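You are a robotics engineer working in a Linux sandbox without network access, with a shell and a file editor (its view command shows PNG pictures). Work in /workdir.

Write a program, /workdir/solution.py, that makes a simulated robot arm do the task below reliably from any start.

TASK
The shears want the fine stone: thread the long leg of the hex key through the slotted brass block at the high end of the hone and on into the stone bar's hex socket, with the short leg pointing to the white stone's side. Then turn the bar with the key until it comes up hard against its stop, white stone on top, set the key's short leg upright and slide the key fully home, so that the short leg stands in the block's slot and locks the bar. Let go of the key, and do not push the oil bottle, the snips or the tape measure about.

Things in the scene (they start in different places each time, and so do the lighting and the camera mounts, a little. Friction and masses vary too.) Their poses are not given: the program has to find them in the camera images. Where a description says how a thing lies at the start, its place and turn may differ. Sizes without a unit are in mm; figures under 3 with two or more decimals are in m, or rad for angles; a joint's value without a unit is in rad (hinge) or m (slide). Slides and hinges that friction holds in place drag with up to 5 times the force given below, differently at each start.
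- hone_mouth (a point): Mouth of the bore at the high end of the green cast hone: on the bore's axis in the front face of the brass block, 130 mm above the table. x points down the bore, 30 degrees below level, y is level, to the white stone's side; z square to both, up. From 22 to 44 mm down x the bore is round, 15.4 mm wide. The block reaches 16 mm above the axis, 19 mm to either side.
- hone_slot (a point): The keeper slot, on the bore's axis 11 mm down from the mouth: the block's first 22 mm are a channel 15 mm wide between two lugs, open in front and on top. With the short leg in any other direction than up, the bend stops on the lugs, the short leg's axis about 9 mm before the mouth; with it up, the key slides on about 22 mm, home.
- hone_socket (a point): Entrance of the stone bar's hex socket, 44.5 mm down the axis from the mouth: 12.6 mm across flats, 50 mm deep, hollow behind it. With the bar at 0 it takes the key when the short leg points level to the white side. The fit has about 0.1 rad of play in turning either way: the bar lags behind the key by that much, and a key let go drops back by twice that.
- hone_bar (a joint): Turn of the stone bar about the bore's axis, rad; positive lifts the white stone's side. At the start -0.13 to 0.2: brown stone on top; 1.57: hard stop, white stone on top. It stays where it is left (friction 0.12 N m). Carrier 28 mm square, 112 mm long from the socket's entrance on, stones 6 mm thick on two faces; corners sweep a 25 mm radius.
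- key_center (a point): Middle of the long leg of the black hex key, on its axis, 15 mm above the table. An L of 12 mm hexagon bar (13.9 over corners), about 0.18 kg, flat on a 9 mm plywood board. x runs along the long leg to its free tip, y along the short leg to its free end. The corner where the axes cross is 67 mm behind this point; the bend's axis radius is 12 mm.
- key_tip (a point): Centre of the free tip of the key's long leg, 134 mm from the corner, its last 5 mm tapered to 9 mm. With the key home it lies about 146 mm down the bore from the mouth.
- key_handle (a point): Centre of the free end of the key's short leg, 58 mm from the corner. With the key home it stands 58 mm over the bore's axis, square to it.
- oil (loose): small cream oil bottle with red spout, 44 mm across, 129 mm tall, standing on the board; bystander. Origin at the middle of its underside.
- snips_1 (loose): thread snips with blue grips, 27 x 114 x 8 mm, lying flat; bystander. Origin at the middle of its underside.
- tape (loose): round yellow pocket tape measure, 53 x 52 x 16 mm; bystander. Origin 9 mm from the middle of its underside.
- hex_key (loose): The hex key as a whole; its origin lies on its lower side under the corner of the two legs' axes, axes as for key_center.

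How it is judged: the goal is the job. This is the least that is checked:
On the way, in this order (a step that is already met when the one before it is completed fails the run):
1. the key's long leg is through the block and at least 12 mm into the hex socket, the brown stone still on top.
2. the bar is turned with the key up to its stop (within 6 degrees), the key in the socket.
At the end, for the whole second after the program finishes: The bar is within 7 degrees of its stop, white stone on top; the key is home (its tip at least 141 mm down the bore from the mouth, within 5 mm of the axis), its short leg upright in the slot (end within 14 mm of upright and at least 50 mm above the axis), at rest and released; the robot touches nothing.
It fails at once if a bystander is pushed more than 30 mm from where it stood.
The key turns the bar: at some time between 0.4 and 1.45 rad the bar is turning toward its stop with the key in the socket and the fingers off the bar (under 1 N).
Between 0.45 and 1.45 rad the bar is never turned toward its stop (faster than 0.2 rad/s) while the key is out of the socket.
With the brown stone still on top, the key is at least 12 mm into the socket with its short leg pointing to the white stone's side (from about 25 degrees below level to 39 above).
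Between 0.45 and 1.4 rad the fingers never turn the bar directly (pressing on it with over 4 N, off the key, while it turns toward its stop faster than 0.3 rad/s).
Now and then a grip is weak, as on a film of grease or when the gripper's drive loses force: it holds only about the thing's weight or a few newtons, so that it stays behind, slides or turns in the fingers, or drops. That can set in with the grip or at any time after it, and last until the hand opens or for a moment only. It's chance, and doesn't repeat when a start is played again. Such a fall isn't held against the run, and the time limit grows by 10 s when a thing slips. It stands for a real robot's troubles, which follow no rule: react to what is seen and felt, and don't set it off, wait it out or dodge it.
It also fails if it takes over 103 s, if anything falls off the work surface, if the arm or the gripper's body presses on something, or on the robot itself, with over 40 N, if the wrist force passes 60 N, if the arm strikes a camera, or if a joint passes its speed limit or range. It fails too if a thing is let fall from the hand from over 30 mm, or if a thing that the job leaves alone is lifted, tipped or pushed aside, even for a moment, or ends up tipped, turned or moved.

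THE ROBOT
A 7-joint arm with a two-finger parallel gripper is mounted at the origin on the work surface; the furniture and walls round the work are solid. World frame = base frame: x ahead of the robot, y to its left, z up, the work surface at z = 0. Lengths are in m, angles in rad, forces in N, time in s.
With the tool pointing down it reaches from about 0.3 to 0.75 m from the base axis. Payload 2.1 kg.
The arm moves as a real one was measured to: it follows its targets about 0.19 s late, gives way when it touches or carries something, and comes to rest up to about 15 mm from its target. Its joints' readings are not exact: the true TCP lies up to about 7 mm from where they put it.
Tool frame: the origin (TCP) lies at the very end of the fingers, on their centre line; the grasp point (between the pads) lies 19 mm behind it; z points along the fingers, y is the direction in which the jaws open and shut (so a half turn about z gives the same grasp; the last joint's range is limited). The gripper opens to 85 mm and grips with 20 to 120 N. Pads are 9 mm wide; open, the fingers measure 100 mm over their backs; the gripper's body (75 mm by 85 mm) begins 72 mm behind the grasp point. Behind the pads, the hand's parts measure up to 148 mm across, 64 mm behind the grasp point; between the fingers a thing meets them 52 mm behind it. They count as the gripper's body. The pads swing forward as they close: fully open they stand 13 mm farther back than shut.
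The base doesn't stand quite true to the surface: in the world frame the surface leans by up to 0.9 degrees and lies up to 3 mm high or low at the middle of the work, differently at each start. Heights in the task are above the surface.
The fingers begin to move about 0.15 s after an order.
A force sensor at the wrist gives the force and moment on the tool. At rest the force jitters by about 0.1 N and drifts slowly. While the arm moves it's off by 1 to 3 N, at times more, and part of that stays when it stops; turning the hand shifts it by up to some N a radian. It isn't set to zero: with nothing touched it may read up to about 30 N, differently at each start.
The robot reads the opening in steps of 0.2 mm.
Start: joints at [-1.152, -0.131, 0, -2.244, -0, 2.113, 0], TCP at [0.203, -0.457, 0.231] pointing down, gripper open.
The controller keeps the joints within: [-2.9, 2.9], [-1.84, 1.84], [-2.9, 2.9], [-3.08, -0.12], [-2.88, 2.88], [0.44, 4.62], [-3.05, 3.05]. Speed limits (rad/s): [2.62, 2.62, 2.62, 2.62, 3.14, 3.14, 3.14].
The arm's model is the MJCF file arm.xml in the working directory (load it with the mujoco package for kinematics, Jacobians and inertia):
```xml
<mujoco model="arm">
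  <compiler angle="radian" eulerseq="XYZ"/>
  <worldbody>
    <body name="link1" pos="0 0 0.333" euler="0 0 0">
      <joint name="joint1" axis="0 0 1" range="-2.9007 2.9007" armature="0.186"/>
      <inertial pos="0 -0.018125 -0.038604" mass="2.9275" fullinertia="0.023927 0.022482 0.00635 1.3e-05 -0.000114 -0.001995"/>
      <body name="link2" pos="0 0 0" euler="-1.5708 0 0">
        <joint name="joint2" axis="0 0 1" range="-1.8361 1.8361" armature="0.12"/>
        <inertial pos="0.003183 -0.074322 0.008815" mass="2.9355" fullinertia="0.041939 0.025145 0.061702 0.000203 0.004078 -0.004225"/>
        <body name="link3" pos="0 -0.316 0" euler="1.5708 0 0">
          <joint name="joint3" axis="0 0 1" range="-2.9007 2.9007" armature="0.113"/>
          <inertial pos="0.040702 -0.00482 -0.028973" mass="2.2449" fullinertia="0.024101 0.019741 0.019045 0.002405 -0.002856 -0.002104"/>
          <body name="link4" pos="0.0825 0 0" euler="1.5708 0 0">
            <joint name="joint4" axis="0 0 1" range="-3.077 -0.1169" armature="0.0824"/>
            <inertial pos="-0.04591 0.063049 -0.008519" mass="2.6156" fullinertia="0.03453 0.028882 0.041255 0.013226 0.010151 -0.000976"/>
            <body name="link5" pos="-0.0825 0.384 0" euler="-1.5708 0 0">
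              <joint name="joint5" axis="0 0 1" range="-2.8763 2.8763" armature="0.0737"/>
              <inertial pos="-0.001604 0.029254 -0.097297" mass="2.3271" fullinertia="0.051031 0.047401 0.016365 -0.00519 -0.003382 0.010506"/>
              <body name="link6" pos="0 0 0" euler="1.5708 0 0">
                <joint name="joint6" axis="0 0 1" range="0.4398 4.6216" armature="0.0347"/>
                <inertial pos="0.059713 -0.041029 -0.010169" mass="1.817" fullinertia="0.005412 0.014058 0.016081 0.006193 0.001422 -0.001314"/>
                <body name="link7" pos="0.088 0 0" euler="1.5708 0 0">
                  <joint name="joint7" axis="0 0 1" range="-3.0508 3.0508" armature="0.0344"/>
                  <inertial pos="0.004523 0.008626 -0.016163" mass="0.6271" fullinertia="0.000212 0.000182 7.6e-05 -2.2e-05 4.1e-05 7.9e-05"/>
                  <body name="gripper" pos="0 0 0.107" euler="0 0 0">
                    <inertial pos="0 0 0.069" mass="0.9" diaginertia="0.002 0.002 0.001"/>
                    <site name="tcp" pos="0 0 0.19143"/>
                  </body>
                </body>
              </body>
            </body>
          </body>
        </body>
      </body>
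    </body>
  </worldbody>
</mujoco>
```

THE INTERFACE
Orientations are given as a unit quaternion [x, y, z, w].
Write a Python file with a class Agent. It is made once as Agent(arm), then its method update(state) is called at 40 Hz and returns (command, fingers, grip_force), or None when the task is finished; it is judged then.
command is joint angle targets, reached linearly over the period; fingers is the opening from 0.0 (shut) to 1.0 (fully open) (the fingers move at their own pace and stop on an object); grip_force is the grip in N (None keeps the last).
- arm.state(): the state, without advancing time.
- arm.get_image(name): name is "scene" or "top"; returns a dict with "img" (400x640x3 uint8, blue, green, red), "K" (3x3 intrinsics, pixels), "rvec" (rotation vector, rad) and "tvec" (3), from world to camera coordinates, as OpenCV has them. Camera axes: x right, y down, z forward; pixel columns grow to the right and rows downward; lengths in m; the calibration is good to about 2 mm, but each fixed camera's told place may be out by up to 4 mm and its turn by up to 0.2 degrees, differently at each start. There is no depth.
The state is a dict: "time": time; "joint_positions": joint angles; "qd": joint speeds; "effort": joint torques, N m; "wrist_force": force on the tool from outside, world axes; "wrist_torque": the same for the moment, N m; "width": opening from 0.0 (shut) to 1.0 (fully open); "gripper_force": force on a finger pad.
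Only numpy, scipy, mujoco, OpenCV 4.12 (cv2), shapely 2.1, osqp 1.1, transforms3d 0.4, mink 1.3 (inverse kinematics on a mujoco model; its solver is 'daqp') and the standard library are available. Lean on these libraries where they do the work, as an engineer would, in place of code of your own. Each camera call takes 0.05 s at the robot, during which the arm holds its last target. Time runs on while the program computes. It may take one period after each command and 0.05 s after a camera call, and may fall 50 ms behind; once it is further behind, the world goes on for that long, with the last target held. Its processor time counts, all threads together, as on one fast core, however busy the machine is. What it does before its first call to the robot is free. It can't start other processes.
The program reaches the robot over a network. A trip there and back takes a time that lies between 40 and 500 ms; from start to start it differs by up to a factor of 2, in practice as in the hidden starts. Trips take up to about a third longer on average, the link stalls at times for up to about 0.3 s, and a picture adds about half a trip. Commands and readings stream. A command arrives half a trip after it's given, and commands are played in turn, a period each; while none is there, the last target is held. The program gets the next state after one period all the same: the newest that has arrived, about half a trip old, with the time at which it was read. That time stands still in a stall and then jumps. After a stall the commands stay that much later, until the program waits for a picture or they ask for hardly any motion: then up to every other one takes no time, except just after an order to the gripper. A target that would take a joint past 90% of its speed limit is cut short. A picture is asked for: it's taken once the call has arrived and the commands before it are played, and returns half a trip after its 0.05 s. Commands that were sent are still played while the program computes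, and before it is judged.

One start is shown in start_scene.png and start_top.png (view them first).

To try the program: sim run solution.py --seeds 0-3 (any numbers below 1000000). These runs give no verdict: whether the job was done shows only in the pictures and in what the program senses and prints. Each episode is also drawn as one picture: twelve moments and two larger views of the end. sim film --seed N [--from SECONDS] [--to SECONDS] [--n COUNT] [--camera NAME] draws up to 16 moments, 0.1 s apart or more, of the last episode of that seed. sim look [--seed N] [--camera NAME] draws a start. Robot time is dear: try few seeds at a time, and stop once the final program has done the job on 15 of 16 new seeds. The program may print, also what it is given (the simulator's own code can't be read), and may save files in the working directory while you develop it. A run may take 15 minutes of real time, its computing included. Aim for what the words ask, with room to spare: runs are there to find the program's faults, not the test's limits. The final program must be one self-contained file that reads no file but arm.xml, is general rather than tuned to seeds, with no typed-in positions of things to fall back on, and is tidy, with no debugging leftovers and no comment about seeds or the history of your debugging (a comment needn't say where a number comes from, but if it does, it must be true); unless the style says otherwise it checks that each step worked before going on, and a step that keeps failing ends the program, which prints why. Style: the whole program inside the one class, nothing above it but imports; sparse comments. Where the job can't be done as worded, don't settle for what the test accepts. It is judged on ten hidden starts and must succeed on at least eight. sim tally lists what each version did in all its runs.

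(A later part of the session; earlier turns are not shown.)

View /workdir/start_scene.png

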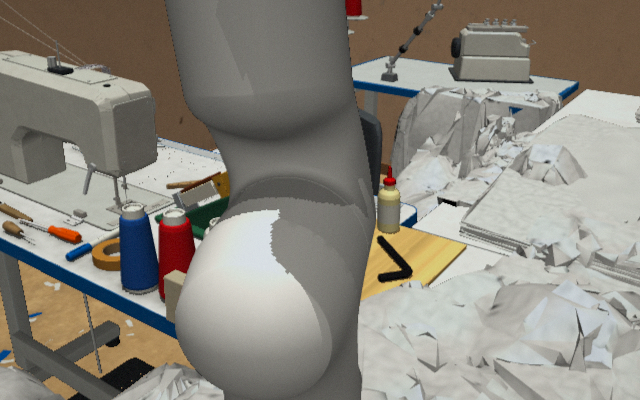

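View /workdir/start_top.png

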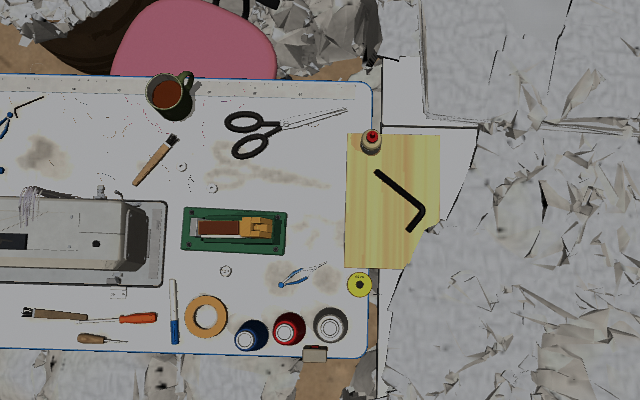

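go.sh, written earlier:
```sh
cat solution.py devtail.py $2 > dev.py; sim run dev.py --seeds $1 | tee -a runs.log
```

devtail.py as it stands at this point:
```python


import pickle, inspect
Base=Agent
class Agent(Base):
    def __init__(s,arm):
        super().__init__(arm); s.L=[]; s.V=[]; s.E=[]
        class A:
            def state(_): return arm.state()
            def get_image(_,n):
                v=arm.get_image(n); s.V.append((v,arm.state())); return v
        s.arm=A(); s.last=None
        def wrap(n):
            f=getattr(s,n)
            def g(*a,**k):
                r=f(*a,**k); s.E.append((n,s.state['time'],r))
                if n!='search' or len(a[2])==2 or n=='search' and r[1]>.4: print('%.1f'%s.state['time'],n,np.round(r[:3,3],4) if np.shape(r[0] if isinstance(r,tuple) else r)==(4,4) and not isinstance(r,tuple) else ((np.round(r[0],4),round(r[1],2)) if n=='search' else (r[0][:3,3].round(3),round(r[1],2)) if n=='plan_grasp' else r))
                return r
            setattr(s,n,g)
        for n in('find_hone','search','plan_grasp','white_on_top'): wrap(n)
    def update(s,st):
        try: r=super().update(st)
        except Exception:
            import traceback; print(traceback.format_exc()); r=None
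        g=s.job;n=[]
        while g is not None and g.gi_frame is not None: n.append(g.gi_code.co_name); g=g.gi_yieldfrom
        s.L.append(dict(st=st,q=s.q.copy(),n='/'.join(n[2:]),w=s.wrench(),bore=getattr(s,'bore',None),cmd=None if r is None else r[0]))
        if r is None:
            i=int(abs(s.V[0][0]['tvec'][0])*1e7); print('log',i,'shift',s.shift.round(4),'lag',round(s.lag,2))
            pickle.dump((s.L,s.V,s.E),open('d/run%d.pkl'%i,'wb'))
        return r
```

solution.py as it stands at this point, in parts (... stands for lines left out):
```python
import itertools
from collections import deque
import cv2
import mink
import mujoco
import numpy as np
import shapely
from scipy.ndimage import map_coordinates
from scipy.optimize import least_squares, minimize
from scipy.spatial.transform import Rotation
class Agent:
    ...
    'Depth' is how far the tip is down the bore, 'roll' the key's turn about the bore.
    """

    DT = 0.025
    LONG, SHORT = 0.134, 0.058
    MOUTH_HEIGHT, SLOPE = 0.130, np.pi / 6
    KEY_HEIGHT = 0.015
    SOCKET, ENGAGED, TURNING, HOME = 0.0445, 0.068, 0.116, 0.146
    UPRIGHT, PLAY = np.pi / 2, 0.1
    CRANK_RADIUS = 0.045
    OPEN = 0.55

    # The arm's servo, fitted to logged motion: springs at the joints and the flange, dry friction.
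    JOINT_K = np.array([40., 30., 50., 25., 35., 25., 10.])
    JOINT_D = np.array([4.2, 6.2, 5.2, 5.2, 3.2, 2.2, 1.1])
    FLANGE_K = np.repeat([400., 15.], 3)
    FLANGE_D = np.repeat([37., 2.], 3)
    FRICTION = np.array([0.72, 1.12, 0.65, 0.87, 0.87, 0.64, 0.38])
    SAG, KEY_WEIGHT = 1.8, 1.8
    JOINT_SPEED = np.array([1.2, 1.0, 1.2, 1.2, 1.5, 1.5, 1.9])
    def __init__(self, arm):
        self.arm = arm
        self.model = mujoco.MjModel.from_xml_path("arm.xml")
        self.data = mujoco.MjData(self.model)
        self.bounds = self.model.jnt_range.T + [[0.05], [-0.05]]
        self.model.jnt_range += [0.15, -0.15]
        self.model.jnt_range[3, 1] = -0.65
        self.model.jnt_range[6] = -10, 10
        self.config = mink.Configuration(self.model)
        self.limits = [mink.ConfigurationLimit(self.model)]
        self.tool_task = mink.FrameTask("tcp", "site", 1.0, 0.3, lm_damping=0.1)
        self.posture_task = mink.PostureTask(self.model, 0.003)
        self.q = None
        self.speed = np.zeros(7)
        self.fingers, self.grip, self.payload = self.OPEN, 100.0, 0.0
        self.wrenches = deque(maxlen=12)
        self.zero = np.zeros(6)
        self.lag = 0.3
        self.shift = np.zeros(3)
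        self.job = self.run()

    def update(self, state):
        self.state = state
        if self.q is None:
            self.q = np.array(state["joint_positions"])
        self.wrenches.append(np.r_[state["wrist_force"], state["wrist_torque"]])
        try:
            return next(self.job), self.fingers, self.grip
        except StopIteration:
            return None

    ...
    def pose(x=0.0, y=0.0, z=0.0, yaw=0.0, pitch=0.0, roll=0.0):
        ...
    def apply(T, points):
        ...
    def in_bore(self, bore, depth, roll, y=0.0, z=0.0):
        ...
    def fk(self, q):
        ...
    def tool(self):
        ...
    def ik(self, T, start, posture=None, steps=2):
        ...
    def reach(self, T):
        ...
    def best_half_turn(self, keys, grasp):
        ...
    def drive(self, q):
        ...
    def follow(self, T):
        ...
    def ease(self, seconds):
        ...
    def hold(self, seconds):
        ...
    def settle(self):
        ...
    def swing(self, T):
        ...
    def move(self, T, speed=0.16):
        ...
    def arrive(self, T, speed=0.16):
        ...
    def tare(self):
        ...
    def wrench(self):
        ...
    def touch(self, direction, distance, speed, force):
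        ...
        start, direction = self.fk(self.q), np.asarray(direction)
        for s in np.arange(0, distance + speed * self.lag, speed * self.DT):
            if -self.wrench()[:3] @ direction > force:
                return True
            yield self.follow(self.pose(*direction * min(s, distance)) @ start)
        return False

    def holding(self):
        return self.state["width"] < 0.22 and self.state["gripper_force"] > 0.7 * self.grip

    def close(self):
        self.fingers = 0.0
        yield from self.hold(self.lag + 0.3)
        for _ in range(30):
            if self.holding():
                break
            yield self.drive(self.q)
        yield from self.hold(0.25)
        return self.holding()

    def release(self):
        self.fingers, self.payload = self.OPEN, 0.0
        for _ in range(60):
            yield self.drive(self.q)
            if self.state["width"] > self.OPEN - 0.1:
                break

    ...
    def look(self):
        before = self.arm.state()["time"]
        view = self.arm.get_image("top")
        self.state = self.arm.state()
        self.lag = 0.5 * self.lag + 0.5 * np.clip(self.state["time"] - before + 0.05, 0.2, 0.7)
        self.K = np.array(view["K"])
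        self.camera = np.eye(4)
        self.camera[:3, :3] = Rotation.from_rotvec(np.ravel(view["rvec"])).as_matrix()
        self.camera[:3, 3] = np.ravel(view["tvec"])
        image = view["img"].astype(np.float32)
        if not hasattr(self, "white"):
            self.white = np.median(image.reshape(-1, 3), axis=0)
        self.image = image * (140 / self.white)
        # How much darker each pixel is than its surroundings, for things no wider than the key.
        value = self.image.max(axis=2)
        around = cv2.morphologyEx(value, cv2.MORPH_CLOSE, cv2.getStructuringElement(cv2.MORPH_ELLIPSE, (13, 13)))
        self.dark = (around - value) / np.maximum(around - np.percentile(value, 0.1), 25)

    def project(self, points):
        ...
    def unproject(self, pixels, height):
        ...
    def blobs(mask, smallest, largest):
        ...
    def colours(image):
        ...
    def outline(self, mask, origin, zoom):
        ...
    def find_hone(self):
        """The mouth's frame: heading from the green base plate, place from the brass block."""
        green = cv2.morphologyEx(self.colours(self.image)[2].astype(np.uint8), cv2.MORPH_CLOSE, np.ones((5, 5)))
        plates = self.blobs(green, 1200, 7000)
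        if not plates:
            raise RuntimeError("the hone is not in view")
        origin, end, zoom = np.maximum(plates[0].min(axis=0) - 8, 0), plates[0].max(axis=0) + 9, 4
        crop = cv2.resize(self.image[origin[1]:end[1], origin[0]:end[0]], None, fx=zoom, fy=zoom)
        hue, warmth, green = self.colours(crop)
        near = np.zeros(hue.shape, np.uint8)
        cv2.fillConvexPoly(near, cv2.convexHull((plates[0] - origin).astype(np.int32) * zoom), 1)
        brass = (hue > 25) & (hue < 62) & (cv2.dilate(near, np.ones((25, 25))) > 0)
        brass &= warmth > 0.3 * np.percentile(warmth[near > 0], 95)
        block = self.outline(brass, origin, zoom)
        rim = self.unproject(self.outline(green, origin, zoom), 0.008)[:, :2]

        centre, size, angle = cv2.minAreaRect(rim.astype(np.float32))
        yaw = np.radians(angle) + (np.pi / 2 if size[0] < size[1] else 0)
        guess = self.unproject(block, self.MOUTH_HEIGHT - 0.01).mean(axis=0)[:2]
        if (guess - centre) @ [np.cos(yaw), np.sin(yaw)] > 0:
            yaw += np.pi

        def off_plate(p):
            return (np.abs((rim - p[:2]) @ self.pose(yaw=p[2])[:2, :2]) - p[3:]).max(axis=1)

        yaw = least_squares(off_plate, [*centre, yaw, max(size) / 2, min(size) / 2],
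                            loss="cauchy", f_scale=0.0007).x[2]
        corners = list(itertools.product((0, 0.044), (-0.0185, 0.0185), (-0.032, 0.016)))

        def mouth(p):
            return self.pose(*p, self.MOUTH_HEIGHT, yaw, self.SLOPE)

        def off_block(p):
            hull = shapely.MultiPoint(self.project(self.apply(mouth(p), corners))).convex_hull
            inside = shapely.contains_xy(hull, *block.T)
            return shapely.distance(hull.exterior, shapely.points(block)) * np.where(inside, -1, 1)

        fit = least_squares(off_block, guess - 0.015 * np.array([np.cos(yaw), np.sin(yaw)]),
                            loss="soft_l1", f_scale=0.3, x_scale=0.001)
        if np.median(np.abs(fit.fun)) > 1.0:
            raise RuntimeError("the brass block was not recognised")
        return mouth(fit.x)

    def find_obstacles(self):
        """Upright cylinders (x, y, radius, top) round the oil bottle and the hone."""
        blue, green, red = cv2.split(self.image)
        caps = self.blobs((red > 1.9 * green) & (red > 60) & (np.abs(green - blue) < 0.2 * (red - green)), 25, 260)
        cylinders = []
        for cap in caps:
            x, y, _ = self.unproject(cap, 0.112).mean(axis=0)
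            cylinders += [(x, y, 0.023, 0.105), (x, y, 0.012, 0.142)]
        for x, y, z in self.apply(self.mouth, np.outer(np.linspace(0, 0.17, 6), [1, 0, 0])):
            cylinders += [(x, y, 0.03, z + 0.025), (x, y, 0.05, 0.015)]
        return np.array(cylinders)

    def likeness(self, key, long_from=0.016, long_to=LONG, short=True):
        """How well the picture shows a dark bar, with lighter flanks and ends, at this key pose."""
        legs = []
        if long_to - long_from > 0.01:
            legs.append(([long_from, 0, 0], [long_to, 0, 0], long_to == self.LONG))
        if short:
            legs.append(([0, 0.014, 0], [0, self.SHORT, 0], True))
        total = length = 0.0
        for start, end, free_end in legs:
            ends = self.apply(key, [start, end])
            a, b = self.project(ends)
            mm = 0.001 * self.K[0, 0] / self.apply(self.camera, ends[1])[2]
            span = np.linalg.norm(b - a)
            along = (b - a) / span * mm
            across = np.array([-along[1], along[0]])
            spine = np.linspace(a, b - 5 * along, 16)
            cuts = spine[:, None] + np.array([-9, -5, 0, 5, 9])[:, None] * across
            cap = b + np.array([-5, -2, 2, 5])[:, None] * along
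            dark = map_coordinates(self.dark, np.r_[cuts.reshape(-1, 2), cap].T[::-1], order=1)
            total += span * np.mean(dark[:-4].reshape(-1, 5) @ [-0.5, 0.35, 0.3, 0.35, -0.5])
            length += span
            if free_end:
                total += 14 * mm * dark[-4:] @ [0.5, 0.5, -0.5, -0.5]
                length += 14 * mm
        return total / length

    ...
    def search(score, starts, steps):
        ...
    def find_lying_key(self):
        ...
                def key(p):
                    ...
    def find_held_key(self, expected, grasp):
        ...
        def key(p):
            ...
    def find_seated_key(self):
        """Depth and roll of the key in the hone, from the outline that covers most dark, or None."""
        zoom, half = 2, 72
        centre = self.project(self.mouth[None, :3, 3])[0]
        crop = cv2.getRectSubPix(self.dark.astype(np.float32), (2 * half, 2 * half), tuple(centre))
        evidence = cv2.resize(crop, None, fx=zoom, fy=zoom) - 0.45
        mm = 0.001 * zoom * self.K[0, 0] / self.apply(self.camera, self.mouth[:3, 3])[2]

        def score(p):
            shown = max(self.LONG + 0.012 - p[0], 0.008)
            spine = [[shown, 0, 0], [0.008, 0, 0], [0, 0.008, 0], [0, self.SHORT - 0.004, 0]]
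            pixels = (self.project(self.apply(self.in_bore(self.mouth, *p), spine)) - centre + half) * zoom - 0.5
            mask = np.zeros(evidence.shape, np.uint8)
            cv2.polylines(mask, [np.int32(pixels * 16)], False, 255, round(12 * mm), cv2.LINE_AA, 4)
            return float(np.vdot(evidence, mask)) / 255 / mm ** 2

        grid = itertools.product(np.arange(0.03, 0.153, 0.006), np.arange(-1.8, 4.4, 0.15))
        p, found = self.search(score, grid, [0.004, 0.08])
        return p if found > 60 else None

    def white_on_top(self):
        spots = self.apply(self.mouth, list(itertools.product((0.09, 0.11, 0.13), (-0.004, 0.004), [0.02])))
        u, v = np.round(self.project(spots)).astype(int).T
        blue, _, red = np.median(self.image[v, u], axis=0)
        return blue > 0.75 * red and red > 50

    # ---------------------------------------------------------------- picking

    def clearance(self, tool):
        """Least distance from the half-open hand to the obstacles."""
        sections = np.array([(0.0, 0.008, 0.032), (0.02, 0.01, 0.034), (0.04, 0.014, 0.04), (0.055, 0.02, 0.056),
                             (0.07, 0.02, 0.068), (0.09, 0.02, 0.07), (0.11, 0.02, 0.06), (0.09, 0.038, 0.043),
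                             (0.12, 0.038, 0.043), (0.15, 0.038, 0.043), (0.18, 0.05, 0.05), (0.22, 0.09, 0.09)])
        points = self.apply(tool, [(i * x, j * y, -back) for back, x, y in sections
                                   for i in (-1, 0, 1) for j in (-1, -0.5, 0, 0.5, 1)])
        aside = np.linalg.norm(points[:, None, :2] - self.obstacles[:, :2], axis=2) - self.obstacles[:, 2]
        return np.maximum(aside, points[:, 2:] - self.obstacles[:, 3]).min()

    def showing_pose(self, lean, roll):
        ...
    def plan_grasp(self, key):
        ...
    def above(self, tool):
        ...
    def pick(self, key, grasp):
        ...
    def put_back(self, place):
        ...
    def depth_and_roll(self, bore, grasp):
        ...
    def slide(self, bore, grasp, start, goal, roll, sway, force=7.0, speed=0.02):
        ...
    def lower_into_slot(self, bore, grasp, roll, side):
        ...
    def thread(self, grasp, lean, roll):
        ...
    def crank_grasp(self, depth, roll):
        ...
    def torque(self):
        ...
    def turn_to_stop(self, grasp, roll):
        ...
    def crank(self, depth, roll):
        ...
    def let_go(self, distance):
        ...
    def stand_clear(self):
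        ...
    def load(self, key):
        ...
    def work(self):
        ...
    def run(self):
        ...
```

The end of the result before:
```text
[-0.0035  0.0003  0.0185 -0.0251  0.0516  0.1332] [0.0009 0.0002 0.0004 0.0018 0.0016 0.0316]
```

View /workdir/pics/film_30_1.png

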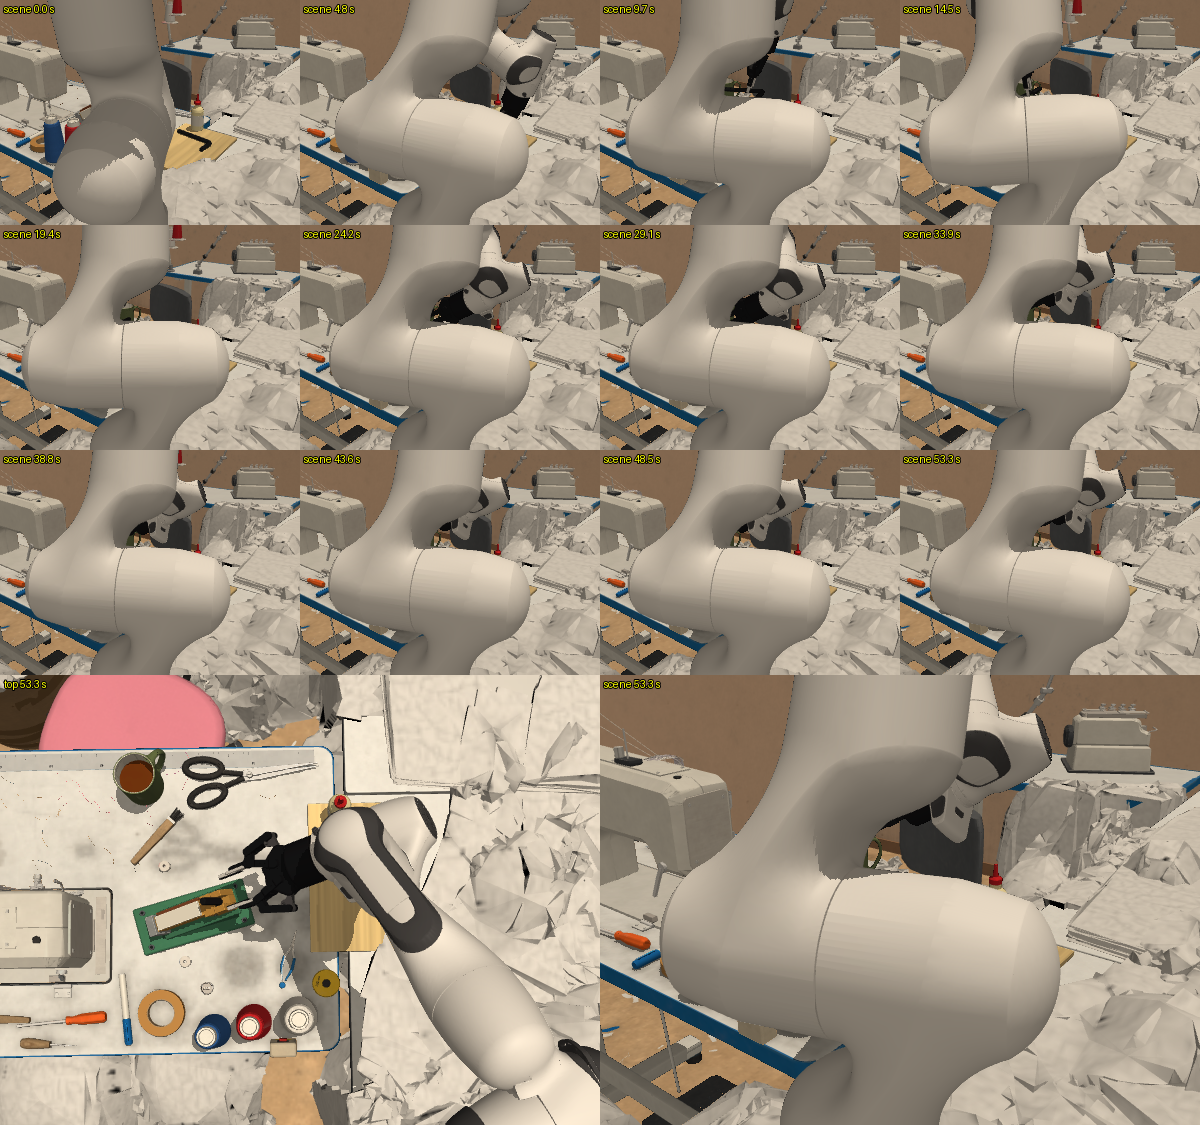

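```bash
cd /workdir; python - <<'E'
s=open('solution.py').read()
s=s.replace('''        corners = list(itertools.product((0, 0.044), (-0.0185, 0.0185), (-0.032, 0.016)))
''','''        # The bar's brass end merges with the block in the picture.
        corners = [*itertools.product((0, 0.044), (-0.0185, 0.0185), (-0.024, 0.016)),
                   (0.052, -0.014, 0.014), (0.052, 0.014, 0.014)]
''')
s=s.replace('''    SOCKET, ENGAGED, TURNING, HOME = 0.0445, 0.068, 0.116, 0.146''','''    GUIDED, SOCKET, ENGAGED, TURNING, HOME = 0.036, 0.0445, 0.068, 0.116, 0.146''').replace('CRANK_RADIUS = 0.045','CRANK_RADIUS = 0.044')
a=s.index('    def holding');b=s.index('    def release')
s=s[:a]+'''    def empty(self):
        return self.state["width"] < 0.02

    def holding(self):
        return self.state["width"] < 0.22 and self.state["gripper_force"] > 0.8 * self.grip

    def close(self):
        """Grips, once more if the first grip is weak; returns whether it is firm."""
        for again in (False, True):
            if again:
                yield from self.release()
            self.fingers = 0.0
            yield from self.hold(self.lag + 0.3)
            for _ in range(30):
                if self.holding():
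                    break
                yield self.drive(self.q)
            yield from self.hold(0.25)
            if self.holding() or self.empty():
                break
        return self.holding()

'''+s[b:]
a=s.index('    def find_obstacles');b=s.index('    def likeness')
s=s[:a]+'''    def find_bottles(self):
        """Upright cylinders (x, y, radius, top) round whatever shows a small red cap."""
        blue, green, red = cv2.split(self.image)
        caps = self.blobs((red > 1.9 * green) & (red > 60) & (np.abs(green - blue) < 0.2 * (red - green)), 25, 260)
        cylinders = []
        for cap in caps:
            x, y, _ = self.unproject(cap, 0.112).mean(axis=0)
            cylinders += [(x, y, 0.023, 0.105), (x, y, 0.012, 0.142)]
        if not cylinders:
            raise RuntimeError("the oil bottle is not in view")
        return np.array(cylinders)

    def hone_cylinders(self):
        spine = self.apply(self.mouth, np.outer(np.linspace(0, 0.17, 6), [1, 0, 0]))
        return np.array([(x, y, 0.03, z + 0.025) for x, y, z in spine])

'''+s[b:]
s=s.replace("np.arange(-1.8, 4.4, 0.15)","np.arange(-np.pi, np.pi, 0.15)")
a=s.index('    def clearance')
s=s[:a]+'''    def clearance(self, tool, cylinders):
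        """Least distance from the half-open hand to the cylinders."""
        points = self.apply(tool, [(i * x, j * y, -back) for back, x, y in self.HAND
                                   for i in (-1, 0, 1) for j in (-1, -0.5, 0, 0.5, 1)])
        aside = np.linalg.norm(points[:, None, :2] - cylinders[:, :2], axis=2) - cylinders[:, 2]
        return np.maximum(aside, points[:, 2:] - cylinders[:, 3]).min()

    @staticmethod
    def lying_roll(key):
        return 0.0 if key[2, 2] > 0 else np.pi

    def showing_pose(self, lean, roll):
        """Where the key is held up to the camera: before the mouth, the hand leaning out of view."""
        yaw = np.arctan2(self.mouth[1, 0], self.mouth[0, 0])
        tip = self.pose(*self.mouth[:2, 3], 0.18, yaw) @ self.pose(-0.055, pitch=lean - 0.45)
        return tip @ self.pose(-self.LONG, roll=roll)

    def plan_grasp(self, key, alongs, leans, stations):
        """The best clear grip across the long leg that reaches the stations: (grasp, lean), or None."""
        options = []
        for along, lean in itertools.product(alongs, np.radians(leans)):
            grasp = (self.pose(along, roll=self.lying_roll(key)) @ self.pose(pitch=-lean, roll=np.pi)
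                     @ self.pose(z=0.005))
            room = min(self.clearance(key @ grasp, self.obstacles), 0.022)
            if room > 0.009:
                options.append((abs(along - 0.042) + 0.03 * abs(lean - 0.35) - 5 * room, lean, grasp))
        for _, lean, grasp in sorted(options, key=lambda option: option[0]):
            grasp = self.best_half_turn([key, self.pose(z=0.19) @ key, *stations(lean)], grasp)
            if grasp is not None:
                return grasp, lean
        return None

    def above(self, tool):
        T = tool.copy()
        T[2, 3] = 0.165 + 0.1 * np.hypot(*tool[:2, 2])
        return T

    def pick(self, key, grasp):
        """Feels for the surface beside the key and grips it; returns the tool pose there, or None."""
        target = key @ grasp
        yield from self.swing(self.above(target))
        yield from self.arrive(self.pose(z=0.014) @ target)
        if (yield from self.touch([0, 0, -1], 0.045, 0.02, 3.0)):
            place = self.tool()
            yield from self.move(self.pose(z=-0.001) @ place)
            if (yield from self.close()):
                if self.board_offset is None:
                    self.board_offset = place[2, 3] + 0.0015 - target[2, 3]
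                self.payload = self.KEY_WEIGHT
                return place
        print("no firm grip on the long leg")
        yield from self.release()
        yield from self.move(self.above(target))
        return None

    def put_down(self, place):
        yield from self.arrive(self.pose(z=0.02) @ place)
        yield from self.touch([0, 0, -1], 0.032, 0.025, 4.0)
        yield from self.release()
        yield from self.move(self.above(place))

    def make_room(self, key):
        """Takes the key wherever it can be taken and lays it farther from what crowds it."""
        plan = self.plan_grasp(key, np.arange(0.024, 0.12, 0.008), range(-40, 41, 10), lambda lean: [])
        if plan is None:
            raise RuntimeError("no grip on the key is both clear and within reach")
        away = self.apply(key, [0.042, 0, 0])[:2] - self.obstacles[:, :2]
        away = min(away, key=np.linalg.norm)
        place = yield from self.pick(key, plan[0])
        if place is not None:
            yield from self.move(self.pose(z=0.02) @ place)
            yield from self.put_down(self.pose(*0.04 * away / np.linalg.norm(away)) @ place)

    # ---------------------------------------------------------------- threading

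    def depth_and_roll(self, grasp):
        key = np.linalg.inv(self.bore) @ self.tool() @ np.linalg.inv(grasp)
        return key[0, 3] + self.LONG, np.arctan2(key[2, 1], key[1, 1])

    def recentre(self, grasp):
        """Moves the believed bore sideways onto the key that it guides."""
        key = np.linalg.inv(self.bore) @ self.tool() @ np.linalg.inv(grasp)
        self.bore = self.bore @ self.pose(0, *self.apply(key, [grasp[0, 3], 0, 0])[1:])

    def slide(self, grasp, goal, roll, sway, force, speed=0.02):
        """Pushes the key down to a depth, wiggling while it sticks; returns whether it got there."""
        depth, stuck = self.depth_and_roll(grasp)[0], 0.0
        yield from self.move(self.in_bore(self.bore, depth, roll) @ grasp)
        for _ in range(int(((goal - depth) / speed + 6) / self.DT)):
            reached = self.depth_and_roll(grasp)[0]
            if self.empty() or stuck > 4.5 or (reached > self.GUIDED + 0.004 and not self.holding()):
                break
            if reached > goal:
                return True
            load = -self.wrench()[:3] @ self.bore[:3, 0]
            depth = min(depth + speed * self.DT * np.clip(1.5 * (1 - load / force), -0.5, 1), goal + 0.018)
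            if load > 0.6 * force:
                stuck += self.DT
            y, z = 0.003 * min(stuck, 1.0) * np.array([np.sin(5 * stuck), np.cos(5 * stuck)])
            yield self.follow(self.in_bore(self.bore, depth, roll + sway * np.sin(1.7 * stuck), y, z) @ grasp)
        return False

    def thread(self, grasp, lean, roll):
        """Brings the held key into the hone; returns whether it is deep enough to stay there."""
        show = self.showing_pose(lean, roll) @ grasp
        yield from self.swing(show)
        yield from self.settle()
        self.look()
        expected = self.pose(z=-self.board_offset) @ self.tool() @ np.linalg.inv(grasp)
        offset = self.find_held_key(expected, grasp) if self.holding() else None
        if offset is None or abs(offset[2]) > 0.08:
            return False
        # Key and hone are seen in one picture, so the camera's and the arm's errors cancel.
        seen = self.pose(*-expected[:2, :2] @ offset[:2], self.board_offset) @ self.mouth
        grasp = self.pose(self.LONG, yaw=-offset[2]) @ self.pose(-self.LONG) @ grasp
        # A key that lies upside down stops short of the socket and is turned over afterwards.
        goal = self.ENGAGED if roll == 0 else self.GUIDED + 0.002
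        for side in (0, 0.004, -0.004):
            hover = self.pose(z=0.026) @ self.in_bore(seen, 0.013, roll, side, -0.001) @ grasp
            yield from self.arrive(hover)
            felt = yield from self.touch([0, 0, -1], 0.044, 0.014, 2.0)
            _, y, z = self.apply(np.linalg.inv(seen) @ self.tool() @ np.linalg.inv(grasp), [self.LONG, 0, 0])
            if felt and z < 0.011:
                self.bore = seen @ self.pose(-np.tan(self.SLOPE) * z, y, z + 0.002)
                yield from self.slide(grasp, goal, roll + 0.03, 0.2, 7.0)
                yield from self.settle()
                if self.depth_and_roll(grasp)[0] > self.GUIDED:
                    self.recentre(grasp)
                    return True
                yield from self.move(self.in_bore(self.bore, 0.005, roll) @ grasp, 0.06)
            yield from self.move(hover)
            if not (felt and self.holding()):
                break
        yield from self.move(show)
        return False

    def load(self, key):
        """Picks the key up and leaves it in the hone; returns whether it should be there."""
        roll = self.lying_roll(key)

        def stations(lean):
            return [self.showing_pose(lean, roll), self.in_bore(self.mouth, 0, roll),
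                    self.in_bore(self.mouth, self.ENGAGED + 0.01, roll)]

        plan = self.plan_grasp(key, np.arange(0.024, 0.059, 0.006), range(10, 56, 5), stations)
        if plan is None:
            yield from self.make_room(key)
            return False
        grasp, lean = plan
        place = yield from self.pick(key, grasp)
        if place is None:
            return False
        yield from self.move(self.above(place))
        if not (self.holding() and (yield from self.thread(grasp, lean, roll))):
            print("the key slipped or did not go in")
            if not self.empty():
                yield from self.swing(self.above(place))
                yield from self.put_down(place)
            yield from self.release()
            return False
        depth = self.depth_and_roll(grasp)[0]
        yield from self.move(self.tool())
        yield from self.release()
        yield from self.move(self.pose(*self.bore[:3, :3] @ [-0.03, 0, 0.085]) @ self.fk(self.q))
        yield from self.swing(self.in_bore(self.bore, depth - 0.085, 0, -0.01, 0.04)
                              @ self.plan_crank(self.ENGAGED, 0, self.UPRIGHT + 0.3))
        return True

    # ---------------------------------------------------------------- turning

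    def plan_crank(self, depth, roll, last_roll):
        """A grip on the short leg's flats from behind, the hand as nearly along the bore as is clear."""
        keys = [self.in_bore(self.bore, d, r) for d in (depth, self.TURNING)
                for r in np.linspace(roll, last_roll, 4)]
        options = []
        for lean in (0, 0.25, -0.25, 0.45):
            grasp = (self.pose(0, self.CRANK_RADIUS, yaw=-lean) @ self.pose(0.015, pitch=np.pi / 2)
                     @ self.pose(yaw=np.pi / 2))
            room = min(self.clearance(key @ grasp, self.bottles) for key in keys)
            options.append((-min(room, 0.015), grasp))
        for _, grasp in sorted(options, key=lambda option: option[0]):
            grasp = self.best_half_turn(keys, grasp)
            if grasp is not None:
                return grasp
        raise RuntimeError("the short leg is out of reach")

    def take_short_leg(self, grasp, depth, roll):
        yield from self.swing(self.in_bore(self.bore, depth - 0.055, roll) @ grasp)
        yield from self.arrive(self.in_bore(self.bore, depth, roll) @ grasp, 0.08)
        return (yield from self.close())

    def reseat(self, depth, roll):
        """Draws the key clear of the socket, lays its short leg level and pushes it in; returns any trouble."""
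        grasp = self.plan_crank(depth, roll, 0)
        if not (yield from self.take_short_leg(grasp, depth, roll)):
            return "no firm grip on the short leg"
        for step in np.linspace(roll, 0.03, 2 + int(abs(roll) / 0.5)):
            yield from self.move(self.in_bore(self.bore, self.GUIDED + 0.004, step) @ grasp, 0.05)
        yield from self.settle()
        if not (yield from self.slide(grasp, self.ENGAGED + 0.01, 0.03, 0.25, 9.0)):
            return "the key would not enter the socket"
        return None

    def torque(self):
        """What the key puts up against being turned towards the stop."""
        force, moment = np.split(self.wrench(), 2)
        return -self.bore[:3, 0] @ (moment + np.cross(self.tool()[:3, 3] - self.bore[:3, 3], force))

    def turn_to_stop(self, grasp, roll):
        """Turns until the torque climbs well above the bar's drag; returns the hand's roll there, or None."""
        drag, speed = [], 0.0
        while roll < self.UPRIGHT + self.PLAY + 0.45 and self.holding():
            rolled = self.depth_and_roll(grasp)[1]
            if rolled < self.UPRIGHT - 0.05:
                drag.append(self.torque())
            elif self.torque() > np.median(drag[-25:] or [0]) + self.STOP_TORQUE:
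                return rolled
            speed = min(speed + 1.5 * self.DT, np.interp(roll, [1.25, 1.5], [0.6, 0.2]))
            roll += speed * self.DT
            yield self.follow(self.in_bore(self.bore, self.TURNING, roll) @ grasp)
        return None

    def crank(self, depth, roll):
        """Turns the bar to its stop by the short leg and slides the key home; returns any trouble."""
        grasp = self.plan_crank(depth, roll, self.UPRIGHT + 0.3)
        if not (yield from self.take_short_leg(grasp, depth, roll)):
            return "no firm grip on the short leg"
        if depth < self.TURNING - 0.012:
            if not (yield from self.slide(grasp, self.TURNING - 0.01, roll, 0.1, 12.0, 0.03)):
                return "the key would not slide on"
        yield from self.move(self.in_bore(self.bore, self.TURNING, roll) @ grasp, 0.06)
        stop = yield from self.turn_to_stop(grasp, roll)
        if stop is None:
            return "the bar's stop was not felt"
        upright = stop - self.PLAY - self.STOP_TORQUE / self.GRIP_TWIST
        yield from self.move(self.in_bore(self.bore, self.TURNING, upright) @ grasp)
        yield from self.settle()
        self.recentre(grasp)
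        if not (yield from self.slide(grasp, self.HOME - 0.01, upright, 0.12, 11.0)):
            return "the short leg would not enter the slot"
        # The wiggle may have drawn the bar back a little.
        depth = self.depth_and_roll(grasp)[0]
        yield from self.move(self.in_bore(self.bore, depth + 0.006, stop - 0.03) @ grasp)
        yield from self.move(self.in_bore(self.bore, depth + 0.006, upright) @ grasp)
        if not (yield from self.touch(self.bore[:3, 0], 0.035, 0.02, 12.0)):
            return "the end of the slot was not felt"
        return None

    def let_go(self):
        yield from self.settle()
        yield from self.move(self.tool())
        yield from self.release()
        yield from self.move(self.fk(self.q) @ self.pose(z=-0.07))

    # ---------------------------------------------------------------- the job

    def survey(self, in_hone):
        """Finds the key: (depth and roll in the hone, None) or (None, its pose lying flat)."""
        if in_hone:
            yield from self.hold(0.15)
            self.look()
            seated = self.find_seated_key()
            if seated is not None:
                return seated, None
        tool = self.fk(self.q)
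        yield from self.move(self.pose(z=max(0.0, 0.22 - tool[2, 3])) @ tool)
        yield from self.swing(self.pose(yaw=-0.55) @ self.fk(self.q))
        yield from self.hold(0.3)
        self.look()
        lying = self.find_lying_key()
        return (self.find_seated_key(), None) if lying is None else (None, lying)

    def work(self):
        self.look()
        self.mouth = self.bore = self.find_hone()
        self.bottles = self.find_bottles()
        self.obstacles = np.vstack([self.bottles, self.hone_cylinders()])
        seated, lying, engaged = None, self.find_lying_key(), False
        for _ in range(8):
            if lying is not None:
                seated, lying = yield from self.survey((yield from self.load(lying)))
                continue
            if seated is None:
                raise RuntimeError("the key is neither lying flat in view nor in the hone")
            depth, roll = seated
            engaged = depth > self.SOCKET + 0.01 and (engaged or abs(roll) < 0.45)
            trouble = yield from (self.crank if engaged else self.reseat)(depth, roll)
            yield from self.let_go()
            seated, lying = yield from self.survey(True)
            if trouble:
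                print(trouble)
            elif engaged and seated is not None:
                depth, roll = seated
                if depth > self.HOME - 0.006 and abs(roll - self.UPRIGHT) < 0.3 and self.white_on_top():
                    return
        raise RuntimeError("too many failed tries")

    def run(self):
        try:
            yield from self.work()
            print("done: white stone on top, key home")
        except RuntimeError as reason:
            print("giving up:", reason)
        yield from self.hold(0.2)
'''
s=s.replace("self.shift = np.zeros(3)","self.white = self.board_offset = None").replace('if not hasattr(self, "white"):','if self.white is None:')
s=s.replace('''    OPEN = 0.55
''','''    STOP_TORQUE, GRIP_TWIST = 0.45, 6.0
    OPEN = 0.55
    # Sections of the half-open hand: distance behind the TCP, half thickness, half width.
    HAND = [(0.0, 0.008, 0.032), (0.02, 0.01, 0.034), (0.04, 0.014, 0.04), (0.055, 0.02, 0.056),
            (0.07, 0.02, 0.068), (0.09, 0.02, 0.07), (0.11, 0.02, 0.06), (0.09, 0.038, 0.043),
            (0.12, 0.038, 0.043), (0.15, 0.038, 0.043), (0.18, 0.05, 0.05), (0.22, 0.09, 0.09)]
''')
open('solution.py','w').write(s)
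s=open('devtail.py').read()
a=s.index('        def wrap');b=s.index('    def update')
s=s[:a]+'''        def wrap(n,fmt):
            f=getattr(s,n)
            def g(*a,**k):
                r=f(*a,**k); print('%.1f'%s.state['time'],n,None if r is None else fmt(r)); return r
            setattr(s,n,g)
        f0=s.search
        def se(*a): r=f0(*a); s.sc=round(r[1],2); return r
        s.search=se
        wrap('find_lying_key',lambda r:(r[:2,3].round(3),r[2,2].round(),round(s.likeness(r),2)))
        wrap('plan_grasp',lambda r:(r[0][0,3].round(3),round(r[1],2)))
        wrap('find_held_key',lambda r:(r.round(4),s.sc,'w %.1f F %.0f'%(s.state['width']*85,s.state['gripper_force'])))
        wrap('find_seated_key',lambda r:(r.round(3),s.sc))
        f1=s.recentre
        def rc(g):
            b=s.bore;f1(g);print('%.1f recentre'%s.state['time'],((np.linalg.inv(b)@s.bore)[1:3,3]*1e3).round(1),'vs mouth',((np.linalg.inv(s.mouth)@s.bore)[:3,3]*1e3).round(1),np.round(s.depth_and_roll(g),3))
        s.recentre=rc
    def touch(s,*a):
        p=s.fk(s.q)[:3,3];r=yield from super().touch(*a);print('%.1f touch'%s.state['time'],r,round(1e3*(s.tool()[:3,3]-p)@a[0],1));return r
    def slide(s,*a):
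        t=s.state['time'];r=yield from super().slide(*a);print('%.1f slide'%t,r,'%.1fs'%(s.state['time']-t),np.round(s.depth_and_roll(a[0]),3));return r
    def turn_to_stop(s,*a):
        r=yield from super().turn_to_stop(*a);print('%.1f stop'%s.state['time'],r and round(r,3),round(s.torque(),2));return r
'''+s[b:]
s=s.replace("'shift',s.shift.round(4)","'board',s.board_offset and round(s.board_offset,4)").replace("import pickle, inspect","import pickle, inspect\nnp.set_printoptions(suppress=True,legacy='1.25')")
open('devtail.py','w').write(s)
E
sh go.sh 2-5
```

```text
seed 2: ran (44.01 s, 0.62 s of it while the program computed)
  peaks (forces smoothed over 0.04 s; joint_speed as a share of its limit): {'wrist_N': 18.8, 'joint_speed': 0.61}
  printed:
    0.1 find_lying_key (array([0.586, 0.237]), 1.0, 0.86)
    0.1 plan_grasp (0.043, 0.17)
    5.7 touch True 16.6
    10.6 find_held_key (array([0.0031, 0.003 , 0.013 ]), 0.9, 'w 6.1 F 99')
    15.1 touch True 26.8
    15.1 slide True 3.5s [0.069 0.031]
    19.0 recentre [-0.1  2.3] vs mouth [-1.7 -3.5  1.4] [0.075 0.031]
    24.2 find_seated_key (array([0.075, 0.011]), 495.55)
    28.0 slide True 1.6s [0.106 0.009]
    35.0 stop 1.827 1.23
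    36.1 recentre [ 4.4 -7.7] vs mouth [-1.7  0.9 -6.3] [0.116 1.656]
    36.1 slide True 1.7s [0.136 1.654]
    40.0 touch True 0.4
    42.3 find_seated_key (array([0.147, 1.651]), 255.31)
    done: white stone on top, key home
    log 3507834 board -0.0011 lag 0.28
seed 3: ran (48.05 s, 0.55 s of it while the program computed)
  peaks (forces smoothed over 0.04 s; joint_speed as a share of its limit): {'wrist_N': 17.63, 'joint_speed': 0.6}
  printed:
    0.2 find_lying_key (array([0.529, 0.138]), 1.0, 0.89)
    0.2 plan_grasp (0.044, 0.35)
    5.4 touch True 15.8
    9.6 find_held_key (array([0.0038, 0.0051, 0.0088]), 0.91, 'w 6.1 F 99')
    13.7 touch True 31.1
    13.7 slide True 3.7s [0.068 0.026]
    17.8 recentre [-1.1  3.3] vs mouth [-0.8 -7.7 -0.9] [0.074 0.086]
    21.6 find_seated_key (array([0.071, 0.057]), 642.95)
    26.5 slide True 1.7s [0.106 0.056]
    28.6 stop None 0.03
    30.9 find_seated_key (array([0.126, 0.027]), 326.85)
    the bar's stop was not felt
    39.5 stop 1.776 0.92
    40.4 recentre [ 4.  -7.6] vs mouth [-0.8 -3.7 -8.5] [0.116 1.605]
    40.4 slide True 1.7s [0.136 1.604]
    44.0 touch True 3.2
    46.4 find_seated_key (array([0.146, 1.608]), 208.7)
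    done: white stone on top, key home
    log 3439470 board -0.0003 lag 0.29
seed 4: ran (44.43 s, 0.57 s of it while the program computed)
  peaks (forces smoothed over 0.04 s; joint_speed as a share of its limit): {'wrist_N': 20.07, 'joint_speed': 0.61}
  printed:
    0.1 find_lying_key (array([0.499, 0.238]), 1.0, 0.89)
    0.1 plan_grasp (0.044, 0.35)
    5.8 touch True 11.4
    11.0 find_held_key (array([-0.004 ,  0.0096, -0.0002]), 0.92, 'w 6.1 F 99')
    15.6 touch True 33.1
    15.6 slide True 3.9s [0.069 0.065]
    19.9 recentre [-0.6  1.7] vs mouth [  4.3 -10.4   4.3] [0.078 0.144]
    25.1 find_seated_key (array([0.078, 0.094]), 607.29)
    28.7 slide True 1.5s [0.106 0.092]
    35.4 stop 1.818 1.04
    36.4 recentre [ 3.6 -5.9] vs mouth [ 4.3 -6.9 -1.6] [0.116 1.645]
    36.4 slide True 1.7s [0.136 1.646]
    40.3 touch True 2.2
    42.8 find_seated_key (array([0.147, 1.615]), 224.2)
    done: white stone on top, key home
    log 3418134 board 0.0041 lag 0.26
seed 5: ran (44.45 s, 0.57 s of it while the program computed)
  peaks (forces smoothed over 0.04 s; joint_speed as a share of its limit): {'wrist_N': 19.45, 'joint_speed': 0.5}
  printed:
    0.4 find_lying_key (array([0.602, 0.147]), 1.0, 0.89)
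    0.4 plan_grasp (0.032, 0.44)
    5.9 touch True 17.7
    10.2 find_held_key (array([-0.0004,  0.0066, -0.0013]), 0.87, 'w 6.1 F 99')
    14.1 touch True 28.0
    14.1 slide True 3.5s [0.069 0.032]
    17.9 recentre [0.3 2.7] vs mouth [ 2.3 -7.   1.7] [0.075 0.032]
    21.9 find_seated_key (array([ 0.076, -0.025]), 615.47)
    25.7 slide True 1.6s [ 0.106 -0.026]
    32.7 stop 1.845 0.62
    33.7 recentre [ 3.3 -6.5] vs mouth [ 2.3 -3.7 -4.8] [0.116 1.672]
    33.7 slide True 4.1s [0.136 1.574]
    40.1 touch True 1.5
    42.7 find_seated_key (array([0.147, 1.654]), 248.92)
    done: white stone on top, key home
    log 3423853 board -0.0022 lag 0.36
seed 2 drawn, picture: /workdir/pics/film_34_2.png
seed 3 drawn, picture: /workdir/pics/film_34_3.png
seed 4 drawn, picture: /workdir/pics/film_34_4.png
seed 5 drawn, picture: /workdir/pics/film_34_5.png
4 run
```

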